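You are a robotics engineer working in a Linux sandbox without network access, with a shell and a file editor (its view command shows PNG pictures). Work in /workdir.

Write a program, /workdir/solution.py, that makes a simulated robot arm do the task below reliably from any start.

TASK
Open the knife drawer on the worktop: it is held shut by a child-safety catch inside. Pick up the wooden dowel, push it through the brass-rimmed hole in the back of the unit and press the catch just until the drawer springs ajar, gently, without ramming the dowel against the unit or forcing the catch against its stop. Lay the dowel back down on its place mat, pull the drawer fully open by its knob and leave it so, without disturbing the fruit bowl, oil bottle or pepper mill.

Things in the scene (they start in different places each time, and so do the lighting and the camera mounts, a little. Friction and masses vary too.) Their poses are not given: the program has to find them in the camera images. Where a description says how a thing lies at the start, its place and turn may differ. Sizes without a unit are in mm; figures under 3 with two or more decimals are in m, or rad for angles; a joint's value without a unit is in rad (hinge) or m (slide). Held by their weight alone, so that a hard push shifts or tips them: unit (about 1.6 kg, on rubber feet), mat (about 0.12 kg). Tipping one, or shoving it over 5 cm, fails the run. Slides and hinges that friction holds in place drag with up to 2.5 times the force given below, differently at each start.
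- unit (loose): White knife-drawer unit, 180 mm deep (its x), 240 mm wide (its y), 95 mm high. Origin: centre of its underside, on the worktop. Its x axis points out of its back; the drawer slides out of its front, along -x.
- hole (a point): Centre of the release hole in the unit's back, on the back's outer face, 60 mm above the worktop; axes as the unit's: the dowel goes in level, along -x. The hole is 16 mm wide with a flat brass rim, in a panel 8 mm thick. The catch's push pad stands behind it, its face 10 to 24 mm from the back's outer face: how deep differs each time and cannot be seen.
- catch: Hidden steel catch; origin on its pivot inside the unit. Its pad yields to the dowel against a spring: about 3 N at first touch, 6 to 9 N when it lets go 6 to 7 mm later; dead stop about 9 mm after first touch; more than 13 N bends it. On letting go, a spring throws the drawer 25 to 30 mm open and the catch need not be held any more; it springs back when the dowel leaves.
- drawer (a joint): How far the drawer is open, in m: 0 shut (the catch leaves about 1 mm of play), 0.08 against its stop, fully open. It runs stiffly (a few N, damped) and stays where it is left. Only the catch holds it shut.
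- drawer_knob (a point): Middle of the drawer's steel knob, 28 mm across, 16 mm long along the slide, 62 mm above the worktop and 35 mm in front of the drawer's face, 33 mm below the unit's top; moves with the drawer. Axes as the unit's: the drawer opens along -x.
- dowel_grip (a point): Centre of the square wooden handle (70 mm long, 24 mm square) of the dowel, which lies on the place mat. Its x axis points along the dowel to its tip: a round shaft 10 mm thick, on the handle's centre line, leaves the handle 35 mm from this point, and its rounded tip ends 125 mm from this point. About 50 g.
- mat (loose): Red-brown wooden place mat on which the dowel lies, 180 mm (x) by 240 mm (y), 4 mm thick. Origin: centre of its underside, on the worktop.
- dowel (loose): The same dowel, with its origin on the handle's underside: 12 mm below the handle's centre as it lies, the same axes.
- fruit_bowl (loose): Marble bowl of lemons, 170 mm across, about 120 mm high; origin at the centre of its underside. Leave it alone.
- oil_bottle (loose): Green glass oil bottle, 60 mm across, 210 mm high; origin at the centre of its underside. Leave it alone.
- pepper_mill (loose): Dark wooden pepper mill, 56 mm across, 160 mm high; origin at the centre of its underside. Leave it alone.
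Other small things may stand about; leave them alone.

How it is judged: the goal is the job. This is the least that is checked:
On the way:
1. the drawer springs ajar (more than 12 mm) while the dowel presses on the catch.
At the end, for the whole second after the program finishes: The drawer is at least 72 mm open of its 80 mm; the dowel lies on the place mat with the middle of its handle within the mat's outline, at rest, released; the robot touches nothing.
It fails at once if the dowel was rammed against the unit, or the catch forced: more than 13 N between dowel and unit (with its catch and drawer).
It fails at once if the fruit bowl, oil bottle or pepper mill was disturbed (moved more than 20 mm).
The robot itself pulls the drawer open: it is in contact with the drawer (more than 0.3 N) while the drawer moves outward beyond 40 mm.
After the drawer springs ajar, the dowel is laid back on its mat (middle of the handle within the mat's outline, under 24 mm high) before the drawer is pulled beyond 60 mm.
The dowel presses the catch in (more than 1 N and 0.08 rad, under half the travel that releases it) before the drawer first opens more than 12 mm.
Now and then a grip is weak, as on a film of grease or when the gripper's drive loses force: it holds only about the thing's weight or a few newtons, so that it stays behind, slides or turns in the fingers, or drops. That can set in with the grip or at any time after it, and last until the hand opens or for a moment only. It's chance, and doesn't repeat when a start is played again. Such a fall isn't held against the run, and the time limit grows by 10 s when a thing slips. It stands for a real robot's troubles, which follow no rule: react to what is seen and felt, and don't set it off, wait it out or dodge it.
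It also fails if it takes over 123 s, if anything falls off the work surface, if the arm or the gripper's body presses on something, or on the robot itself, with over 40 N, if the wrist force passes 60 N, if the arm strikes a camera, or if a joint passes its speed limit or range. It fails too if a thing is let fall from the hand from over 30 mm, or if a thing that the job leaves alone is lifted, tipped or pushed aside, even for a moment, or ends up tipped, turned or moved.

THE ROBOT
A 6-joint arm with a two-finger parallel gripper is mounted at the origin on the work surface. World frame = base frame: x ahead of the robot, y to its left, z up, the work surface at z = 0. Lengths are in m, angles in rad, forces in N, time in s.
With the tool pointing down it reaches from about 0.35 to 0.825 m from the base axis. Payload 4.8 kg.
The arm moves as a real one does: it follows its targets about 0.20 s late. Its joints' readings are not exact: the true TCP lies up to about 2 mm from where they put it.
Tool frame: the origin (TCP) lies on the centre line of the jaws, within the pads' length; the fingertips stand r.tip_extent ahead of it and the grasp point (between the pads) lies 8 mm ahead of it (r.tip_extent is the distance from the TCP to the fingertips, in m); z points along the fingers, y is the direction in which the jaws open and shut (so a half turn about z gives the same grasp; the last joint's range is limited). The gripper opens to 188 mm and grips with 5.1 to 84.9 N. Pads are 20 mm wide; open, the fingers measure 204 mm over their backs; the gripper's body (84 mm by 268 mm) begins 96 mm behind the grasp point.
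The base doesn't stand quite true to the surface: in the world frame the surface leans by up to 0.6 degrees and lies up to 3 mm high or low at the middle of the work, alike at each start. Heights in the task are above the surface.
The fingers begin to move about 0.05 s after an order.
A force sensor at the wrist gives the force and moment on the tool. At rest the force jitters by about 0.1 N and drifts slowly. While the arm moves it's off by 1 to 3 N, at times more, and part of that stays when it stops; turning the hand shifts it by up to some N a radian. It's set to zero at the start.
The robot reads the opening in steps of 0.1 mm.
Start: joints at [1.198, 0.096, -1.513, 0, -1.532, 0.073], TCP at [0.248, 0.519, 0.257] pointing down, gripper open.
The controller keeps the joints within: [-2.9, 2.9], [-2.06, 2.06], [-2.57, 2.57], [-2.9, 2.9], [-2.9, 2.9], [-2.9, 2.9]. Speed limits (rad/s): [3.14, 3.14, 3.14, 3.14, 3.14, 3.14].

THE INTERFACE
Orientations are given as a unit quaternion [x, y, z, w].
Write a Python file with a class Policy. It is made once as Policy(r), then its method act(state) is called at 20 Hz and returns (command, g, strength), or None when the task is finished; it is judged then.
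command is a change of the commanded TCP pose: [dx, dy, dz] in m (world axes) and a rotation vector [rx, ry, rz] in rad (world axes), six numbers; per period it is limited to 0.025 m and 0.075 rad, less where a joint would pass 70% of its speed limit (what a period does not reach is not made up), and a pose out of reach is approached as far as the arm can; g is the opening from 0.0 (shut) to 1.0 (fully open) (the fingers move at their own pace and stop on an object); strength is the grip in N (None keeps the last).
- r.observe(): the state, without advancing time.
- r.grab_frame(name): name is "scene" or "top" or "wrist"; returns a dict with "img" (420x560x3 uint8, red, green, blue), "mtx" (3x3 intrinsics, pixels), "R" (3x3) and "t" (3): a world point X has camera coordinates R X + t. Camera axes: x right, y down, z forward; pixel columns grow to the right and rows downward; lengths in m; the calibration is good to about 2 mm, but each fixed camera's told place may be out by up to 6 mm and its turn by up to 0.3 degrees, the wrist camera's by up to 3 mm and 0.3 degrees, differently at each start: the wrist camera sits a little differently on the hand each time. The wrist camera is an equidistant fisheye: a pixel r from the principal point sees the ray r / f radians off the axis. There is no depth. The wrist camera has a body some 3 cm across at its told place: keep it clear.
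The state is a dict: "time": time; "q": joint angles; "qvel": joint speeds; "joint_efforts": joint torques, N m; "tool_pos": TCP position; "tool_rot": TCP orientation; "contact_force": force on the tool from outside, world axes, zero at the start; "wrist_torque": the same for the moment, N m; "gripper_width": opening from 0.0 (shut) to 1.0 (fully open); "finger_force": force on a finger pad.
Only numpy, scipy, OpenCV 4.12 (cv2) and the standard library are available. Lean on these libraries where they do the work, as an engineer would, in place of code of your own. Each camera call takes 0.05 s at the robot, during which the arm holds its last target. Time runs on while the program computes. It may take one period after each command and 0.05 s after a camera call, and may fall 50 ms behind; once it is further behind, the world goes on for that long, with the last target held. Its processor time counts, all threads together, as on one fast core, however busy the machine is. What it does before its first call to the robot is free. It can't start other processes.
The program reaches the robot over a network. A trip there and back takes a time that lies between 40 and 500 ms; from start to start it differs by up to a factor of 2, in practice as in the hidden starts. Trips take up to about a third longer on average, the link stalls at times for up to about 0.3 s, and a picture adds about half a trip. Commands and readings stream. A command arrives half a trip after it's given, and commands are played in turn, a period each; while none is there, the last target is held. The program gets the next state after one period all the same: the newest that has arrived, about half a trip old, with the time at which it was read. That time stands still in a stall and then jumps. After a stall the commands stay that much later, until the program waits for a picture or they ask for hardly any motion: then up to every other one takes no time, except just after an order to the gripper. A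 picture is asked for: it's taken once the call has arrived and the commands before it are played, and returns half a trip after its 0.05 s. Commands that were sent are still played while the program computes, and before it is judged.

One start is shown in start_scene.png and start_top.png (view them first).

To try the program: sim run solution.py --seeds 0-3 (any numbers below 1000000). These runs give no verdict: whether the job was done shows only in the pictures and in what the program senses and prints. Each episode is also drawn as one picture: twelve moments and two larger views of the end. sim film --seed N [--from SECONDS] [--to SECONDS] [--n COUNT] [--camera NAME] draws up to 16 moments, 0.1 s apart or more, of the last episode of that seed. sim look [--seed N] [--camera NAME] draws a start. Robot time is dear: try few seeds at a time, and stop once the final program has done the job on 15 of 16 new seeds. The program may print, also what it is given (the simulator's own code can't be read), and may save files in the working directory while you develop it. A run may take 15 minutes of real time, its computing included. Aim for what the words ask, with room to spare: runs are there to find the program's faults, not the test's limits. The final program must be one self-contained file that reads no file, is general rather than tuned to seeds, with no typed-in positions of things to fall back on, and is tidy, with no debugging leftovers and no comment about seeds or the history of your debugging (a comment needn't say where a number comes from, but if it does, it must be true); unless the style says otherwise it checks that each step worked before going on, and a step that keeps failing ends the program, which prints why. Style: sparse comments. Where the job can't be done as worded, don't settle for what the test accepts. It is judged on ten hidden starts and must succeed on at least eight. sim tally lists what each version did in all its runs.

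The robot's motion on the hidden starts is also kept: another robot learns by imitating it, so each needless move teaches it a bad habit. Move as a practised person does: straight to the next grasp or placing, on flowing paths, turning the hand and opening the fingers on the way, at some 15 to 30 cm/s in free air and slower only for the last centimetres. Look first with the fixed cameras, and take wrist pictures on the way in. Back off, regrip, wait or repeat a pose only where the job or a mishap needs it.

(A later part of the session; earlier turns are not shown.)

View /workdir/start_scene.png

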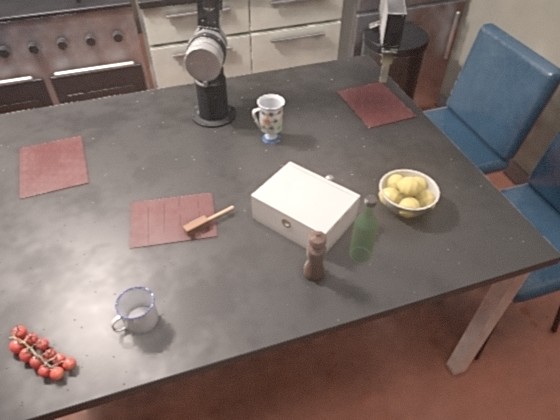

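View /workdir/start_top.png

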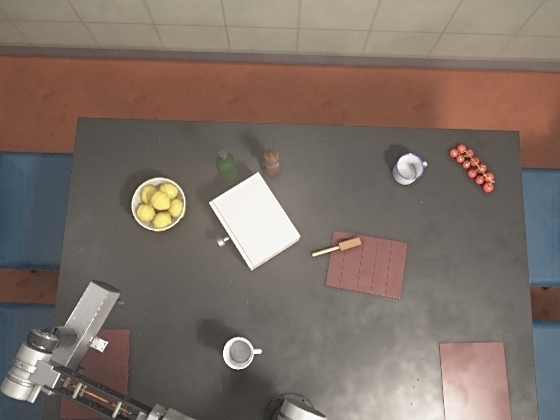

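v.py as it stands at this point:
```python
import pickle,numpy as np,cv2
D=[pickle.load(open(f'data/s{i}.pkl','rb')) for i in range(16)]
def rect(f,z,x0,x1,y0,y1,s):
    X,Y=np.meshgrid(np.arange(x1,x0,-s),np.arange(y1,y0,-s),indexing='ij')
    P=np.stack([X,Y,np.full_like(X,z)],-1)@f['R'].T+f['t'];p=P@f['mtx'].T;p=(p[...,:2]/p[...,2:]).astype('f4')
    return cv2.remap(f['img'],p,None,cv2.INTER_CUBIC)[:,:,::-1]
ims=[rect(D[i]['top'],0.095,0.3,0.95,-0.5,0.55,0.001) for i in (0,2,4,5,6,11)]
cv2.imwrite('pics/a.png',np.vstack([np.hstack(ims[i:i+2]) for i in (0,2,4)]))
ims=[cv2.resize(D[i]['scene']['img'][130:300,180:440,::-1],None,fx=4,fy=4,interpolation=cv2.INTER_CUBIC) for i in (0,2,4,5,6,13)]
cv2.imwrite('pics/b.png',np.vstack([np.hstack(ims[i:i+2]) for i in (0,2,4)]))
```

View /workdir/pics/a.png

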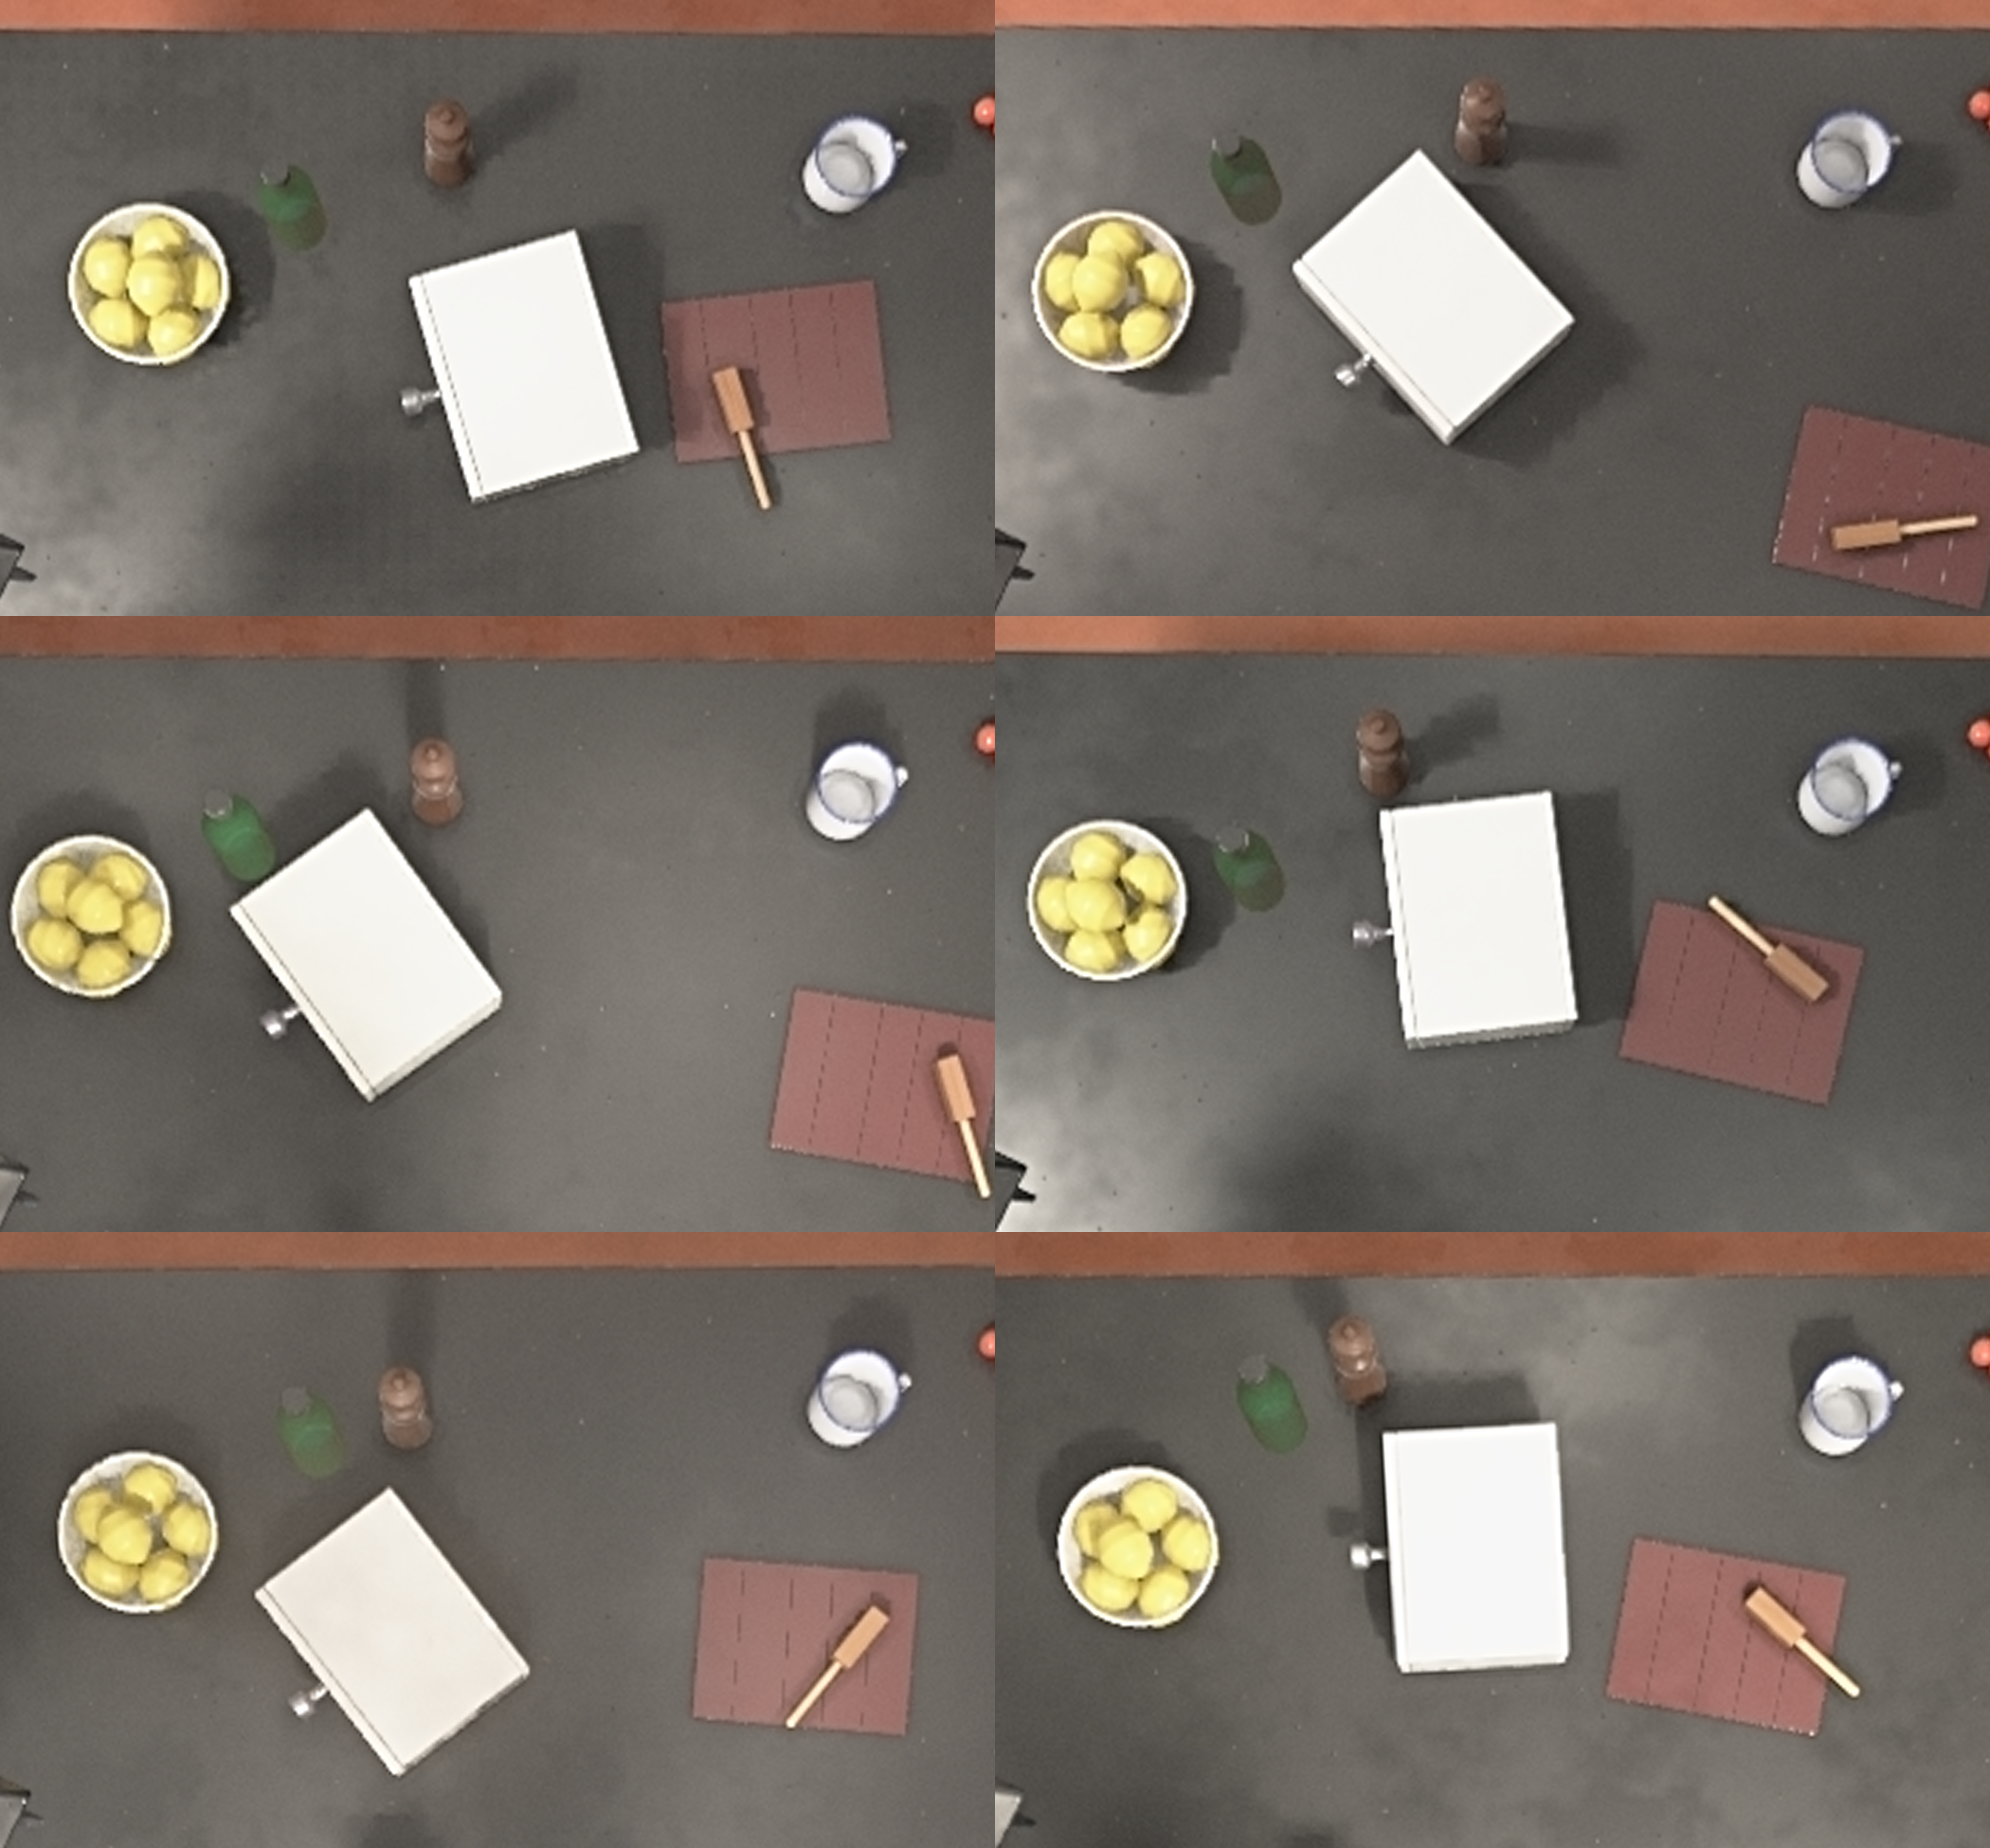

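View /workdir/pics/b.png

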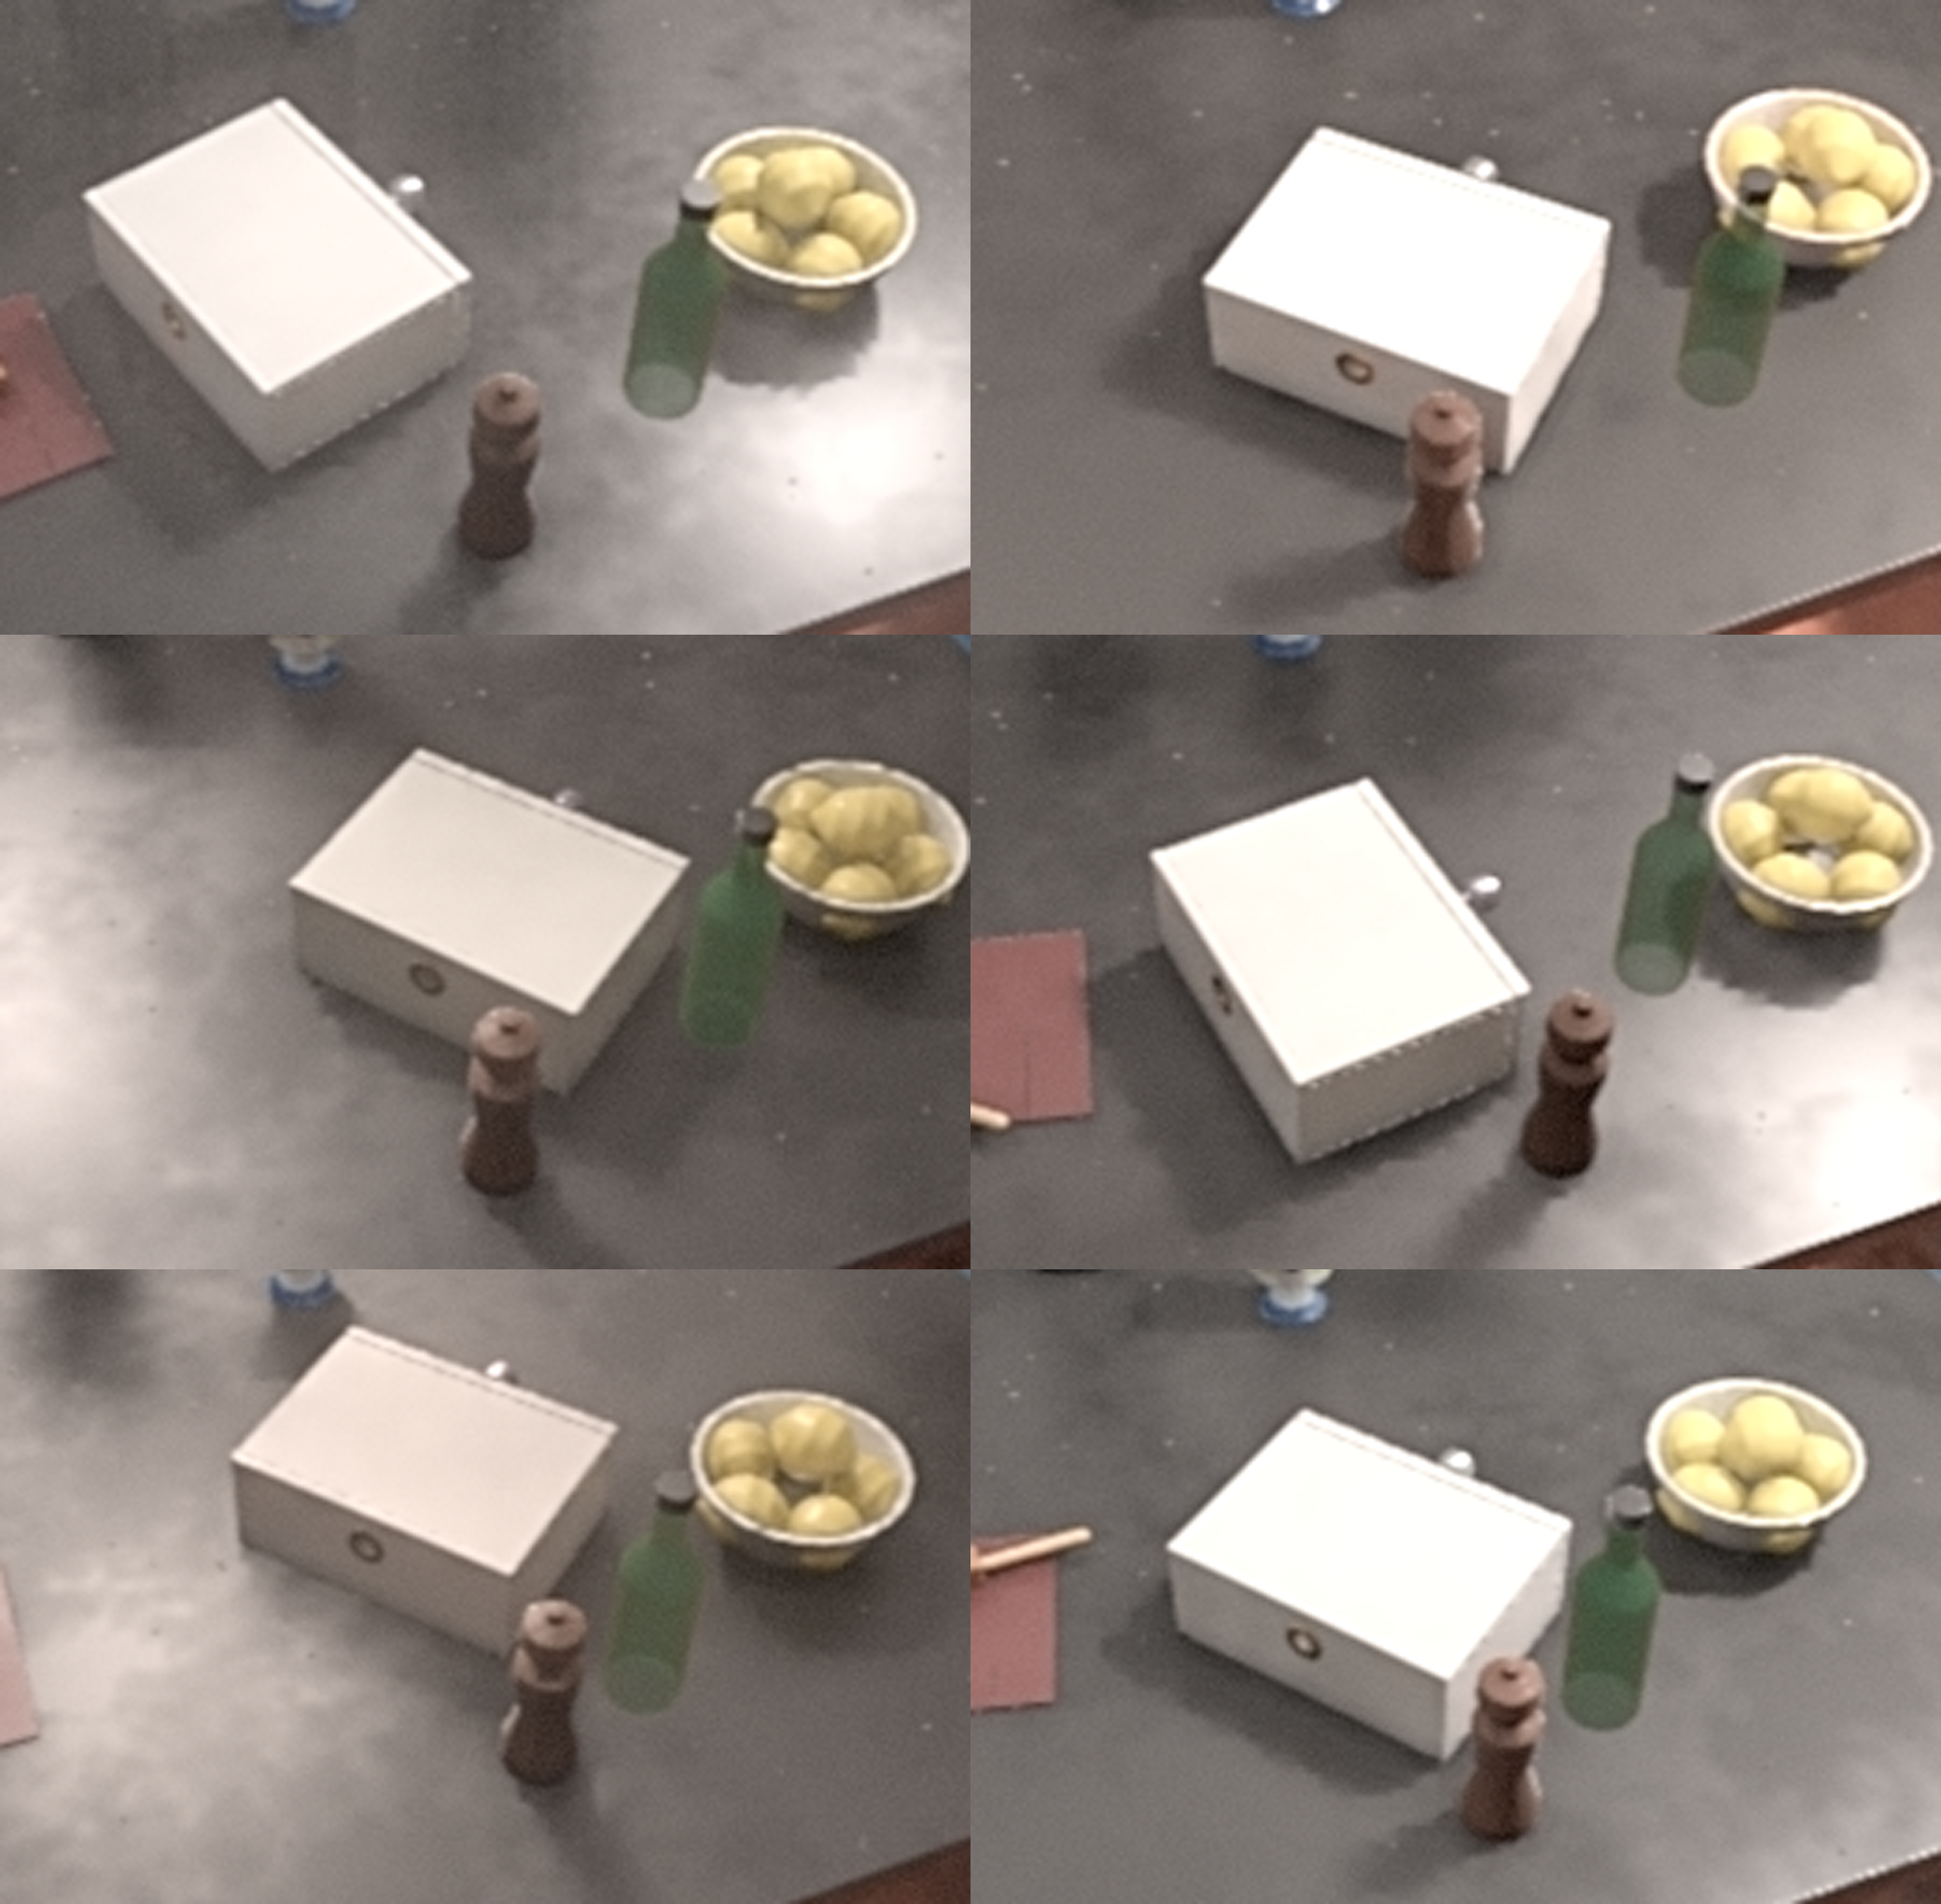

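```bash
cd /workdir; cat > per.py <<'E'
import cv2
import numpy as np
from scipy.interpolate import BSpline
from scipy.optimize import least_squares
from scipy.spatial.transform import Rotation

cv2.setNumThreads(1)
UP = np.array([0.0, 0.0, 1.0])

def heading(yaw):
    return np.array([np.cos(yaw), np.sin(yaw), 0.0])

def turn(yaw):
    return Rotation.from_euler("z", yaw).as_matrix()

def wrap(a):
    return (a + np.pi) % (2 * np.pi) - np.pi

class View:
    def __init__(self, frame, fisheye=False):
        self.img = frame["img"].astype(np.float32)
        self.K, self.R, self.t = (np.array(frame[k], float) for k in ("mtx", "R", "t"))
        self.fisheye = fisheye
        self.eye = -self.R.T @ self.t

    def project(self, points):
        c = points @ self.R.T + self.t
        if self.fisheye:
            rho = np.hypot(c[..., :1], c[..., 1:2]) + 1e-12
            xy = c[..., :2] * np.arctan2(rho, c[..., 2:]) / rho
        else:
            xy = c[..., :2] / c[..., 2:]
        return xy * np.diag(self.K)[:2] + self.K[:2, 2]

    def sample(self, points, img=None):
        px = self.project(points).astype(np.float32)
        return cv2.remap(self.img if img is None else img, px, None, cv2.INTER_LINEAR)

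class Plan:
    def __init__(self, view, z, lo=(0.2, -0.7), hi=(0.98, 0.65), step=0.003):
        self.lo, self.step, self.z = np.array(lo), step, z
        x, y = np.meshgrid(np.arange(lo[0], hi[0], step), np.arange(lo[1], hi[1], step))
        self.points = np.dstack([x, y, np.full_like(x, z)])
        self.img = view.sample(self.points)
    def world(self, px):
        return np.append(self.lo + self.step * np.asarray(px), self.z)

def blobs(mask, min_px):
    cs, _ = cv2.findContours(mask.astype(np.uint8), cv2.RETR_EXTERNAL, cv2.CHAIN_APPROX_NONE)
    for c in cs:
        if cv2.contourArea(c) >= min_px:
            centre, (w, h), deg = cv2.minAreaRect(c)
            if w < h:
                w, h, deg = h, w, deg + 90
            yield c, np.array(centre), w, h, np.radians(deg)

def find_unit(top):
    plan = Plan(top, 0.095)
    white = plan.img.min(2)
    best=(9,)
    for level in range(130, 250, 15):
        mask = cv2.morphologyEx((white > level).astype(np.uint8), cv2.MORPH_CLOSE, np.ones((3, 3)))
        mask = cv2.morphologyEx(mask, cv2.MORPH_OPEN, cv2.getStructuringElement(cv2.MORPH_ELLIPSE,(9, 9)))
        for c, centre, w, h, a in blobs(mask, 3000):
            err = abs(w * plan.step - 0.238) + abs(h * plan.step - 0.178) + 0.1 * (1 - cv2.contourArea(c) / (w * h))
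            if err<best[0]: best=(err, plan.world(centre), a + np.pi / 2,level)
    err,p,yaw,level=best
    p[2]=0
    def knob(yaw):
        g=np.mgrid[-0.145:-0.105:0.002,-0.02:0.02:0.002,0.07:0.0701].reshape(3,-1).T
        return top.sample((p+g@turn(yaw).T)[None]).mean(2).std()
    a,b=knob(yaw),knob(yaw+np.pi)
    if b>a: yaw+=np.pi
    return p,wrap(yaw),err,level,max(a,b),min(a,b)

def woodiness(img):
    r,g,b=cv2.split(img)
    return np.minimum(g-b, 1.5*(r-g))/(0.5*r+60)

def find_dowel(top):
    plan=Plan(top,0.02,step=0.002)
    w=woodiness(plan.img)
    best=(9,)
    for level in (0.08,0.11,0.14,0.18):
      for c,centre,l,h,a in blobs(cv2.morphologyEx((w>level).astype('u1'),cv2.MORPH_CLOSE,np.ones((3,3))),200):
        err=abs(l*plan.step-0.16)+2*abs(h*plan.step-0.024)
        if err<best[0]:
            m=cv2.moments(c); cg=np.array([m['m10'],m['m01']])/m['m00']
            a=0.5*np.arctan2(2*m['mu11'],m['mu20']-m['mu02'])
            d=heading(a)[:2]
            if (centre-cg)@d<0: a+=np.pi; d=-d
            best=(err,plan.world(cg+d*((centre-cg)@d))-0.045*heading(a),wrap(a),level)
    return best

def find_upright(views,feature,height):
    x,y=np.meshgrid(np.arange(0.25,1.0,0.004),np.arange(-0.6,0.7,0.004))
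    score=0
    S=[]
    for v in views:
        f=cv2.GaussianBlur(feature(v.img),(0,0),3)
        S.append(np.mean([v.sample(np.dstack([x,y,np.full_like(x,z)]),f) for z in np.linspace(0.01,height,5)],0))
    score=np.sqrt(np.maximum(S[0]*S[1],0))
    i=np.unravel_index(score.argmax(),score.shape)
    return np.array([x[i],y[i],0]),score[i]
def green(img):
    r,g,b=cv2.split(img); return np.clip((g-np.maximum(r,b))/8,0,1)
def brown(img):
    r,g,b=cv2.split(img); return ((r-g>0.12*r)&(g-b>0.045*r)&(r<190)&(r-g<0.45*r)).astype('f4')
def yellow(img):
    r,g,b=cv2.split(img); return ((g-b>45)&(r-g<30)&(r>g-5)).astype('f4')
E
cat > v.py <<'E'
import pickle,time
from per import *
np.set_printoptions(precision=3,suppress=True,linewidth=200)
D=[pickle.load(open(f'data/s{i}.pkl','rb')) for i in range(16)]
for i,d in enumerate(D):
    top,sc=View(d['top']),View(d['scene'])
    t=time.time();u=find_unit(top);t1=time.time();dw=find_dowel(top);t2=time.time()
    b=find_upright([top,sc],green,0.13);m=find_upright([top,sc],brown,0.15);t3=time.time()
    R=turn(u[1]);tcp=u[0]+R@[0.09+0.135,0,0]
    print(i,u[0][:2],round(np.degrees(u[1])),np.array(u[2:]),'reach',np.hypot(*tcp[:2]).round(3),'q6',(np.arctan2(tcp[1],tcp[0])-u[1]-np.pi).round(2),'| dowel',dw[1][:2],round(np.degrees(dw[2])),round(dw[0],4),dw[3],'q6',wrap(np.arctan2(dw[1][1],dw[1][0])-dw[2]).round(2),'| b',(R.T@(b[0]-u[0]))[:2],b[1].round(2),'m',m[0][:2],(R.T@(m[0]-u[0]))[:2],m[1].round(2))
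print(t1-t,t2-t1,t3-t2)
E
python3 v.py
```

```text
0 [ 0.566 -0.001] -74 [  0.007 235.     40.25    1.594] reach 0.664 q6 -2.18 | dowel [ 0.542 -0.236] -163 0.0202 0.14 q6 2.44 | b [-0.201  0.22 ] 0.8 m [0.802 0.076] [-0.009  0.248] 0.99
1 [0.572 0.208] -59 [  0.008 220.     39.786   2.012] reach 0.688 q6 -2.09 | dowel [ 0.403 -0.277] 175 0.0096 0.14 q6 2.62 | b [0.048 0.174] 0.96 m [0.798 0.12 ] [0.192 0.149] 0.92
2 [0.64 0.09] -47 [  0.011 235.     43.054   8.008] reach 0.797 q6 -2.41 | dowel [ 0.389 -0.384] -82 0.016 0.14 q6 0.66 | b [-0.071  0.232] 0.58 m [0.826 0.036] [0.166 0.099] 0.99
3 [0.464 0.066] -60 [  0.008 220.     46.361   8.576] reach 0.59 q6 -2.31 | dowel [ 0.343 -0.362] -13 0.0116 0.14 q6 -0.59 | b [-0.024  0.348] 0.75 m [0.786 0.052] [0.172 0.273] 0.96
4 [0.594 0.163] -54 [  0.012 220.     49.023  10.569] reach 0.726 q6 -2.22 | dowel [ 0.463 -0.479] -164 0.0201 0.14 q6 2.06 | b [-0.044  0.179] 0.99 m [0.782 0.096] [0.164 0.113] 0.97
5 [0.634 0.042] -84 [  0.009 235.     34.969   1.385] reach 0.683 q6 -1.95 | dowel [0.967 0.531] -88 0.012 0.18 q6 2.04 | b [-0.243  0.076] 0.85 m [0.81 0.14] [-0.078  0.186] 0.95
6 [0.528 0.138] -52 [  0.013 205.     41.442   2.688] reach 0.667 q6 -2.29 | dowel [ 0.536 -0.379] 141 0.0149 0.14 q6 -3.07 | b [0.054 0.224] 0.8 m [0.778 0.124] [0.164 0.19 ] 0.97
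7 [ 0.495 -0.026] -90 [  0.004 220.     47.219   9.799] reach 0.556 q6 -2.04 | dowel [ 0.519 -0.251] -8 0.0118 0.11 q6 -0.32 | b [-0.267  0.275] 0.88 m [0.762 0.088] [-0.115  0.267] 0.99
8 [0.568 0.029] -75 [  0.011 220.     58.841   1.2  ] reach 0.655 q6 -2.13 | dowel [ 0.53  -0.289] 172 0.0165 0.14 q6 2.78 | b [-0.188  0.207] 0.98 m [0.77  0.076] [0.008 0.208] 0.97
9 [0.482 0.157] -54 [  0.008 205.     33.103   1.44 ] reach 0.614 q6 -2.24 | dowel [ 0.491 -0.198] 24 0.0238 0.14 q6 -0.8 | b [0.074 0.266] 0.72 m [0.802 0.024] [0.294 0.182] 0.96
10 [ 0.484 -0.022] -55 [  0.008 220.     31.166   1.919] reach 0.646 q6 -2.51 | dowel [ 0.475 -0.371] 71 0.0172 0.14 q6 -1.91 | b [-0.107  0.317] 0.52 m [0.998 0.5  ] [-0.132  0.72 ] 0.8
11 [0.621 0.043] -87 [  0.009 235.     58.817   1.075] reach 0.66 q6 -1.91 | dowel [ 0.558 -0.285] -133 0.0253 0.14 q6 1.85 | b [-0.212  0.158] 0.98 m [0.822 0.172] [-0.117  0.209] 0.95
12 [0.61  0.028] -90 [  0.003 205.     49.113   3.995] reach 0.641 q6 -1.88 | dowel [ 0.471 -0.217] 152 0.0157 0.14 q6 -3.08 | b [-0.237  0.141] 0.98 m [0.802 0.116] [-0.089  0.193] 0.95
13 [0.608 0.082] -54 [  0.009 220.     36.63    3.132] reach 0.748 q6 -2.34 | dowel [ 0.454 -0.229] 92 0.012 0.11 q6 -2.07 | b [-0.024  0.194] 0.81 m [0.81  0.092] [0.111 0.168] 0.96
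14 [0.523 0.115] -57 [  0.006 220.     43.963   3.085] reach 0.649 q6 -2.26 | dowel [ 0.379 -0.303] -175 0.0119 0.14 q6 2.37 | b [0.001 0.211] 0.85 m [0.778 0.064] [0.18  0.187] 0.97
15 [0.498 0.131] -82 [  0.006 220.     40.697   2.16 ] reach 0.539 q6 -1.89 | dowel [ 0.502 -0.456] -144 0.0156 0.14 q6 1.78 | b [-0.068  0.236] 0.81 m [0.766 0.044] [0.125 0.253] 0.98
0.02396225929260254 0.03127288818359375 0.07943415641784668
```

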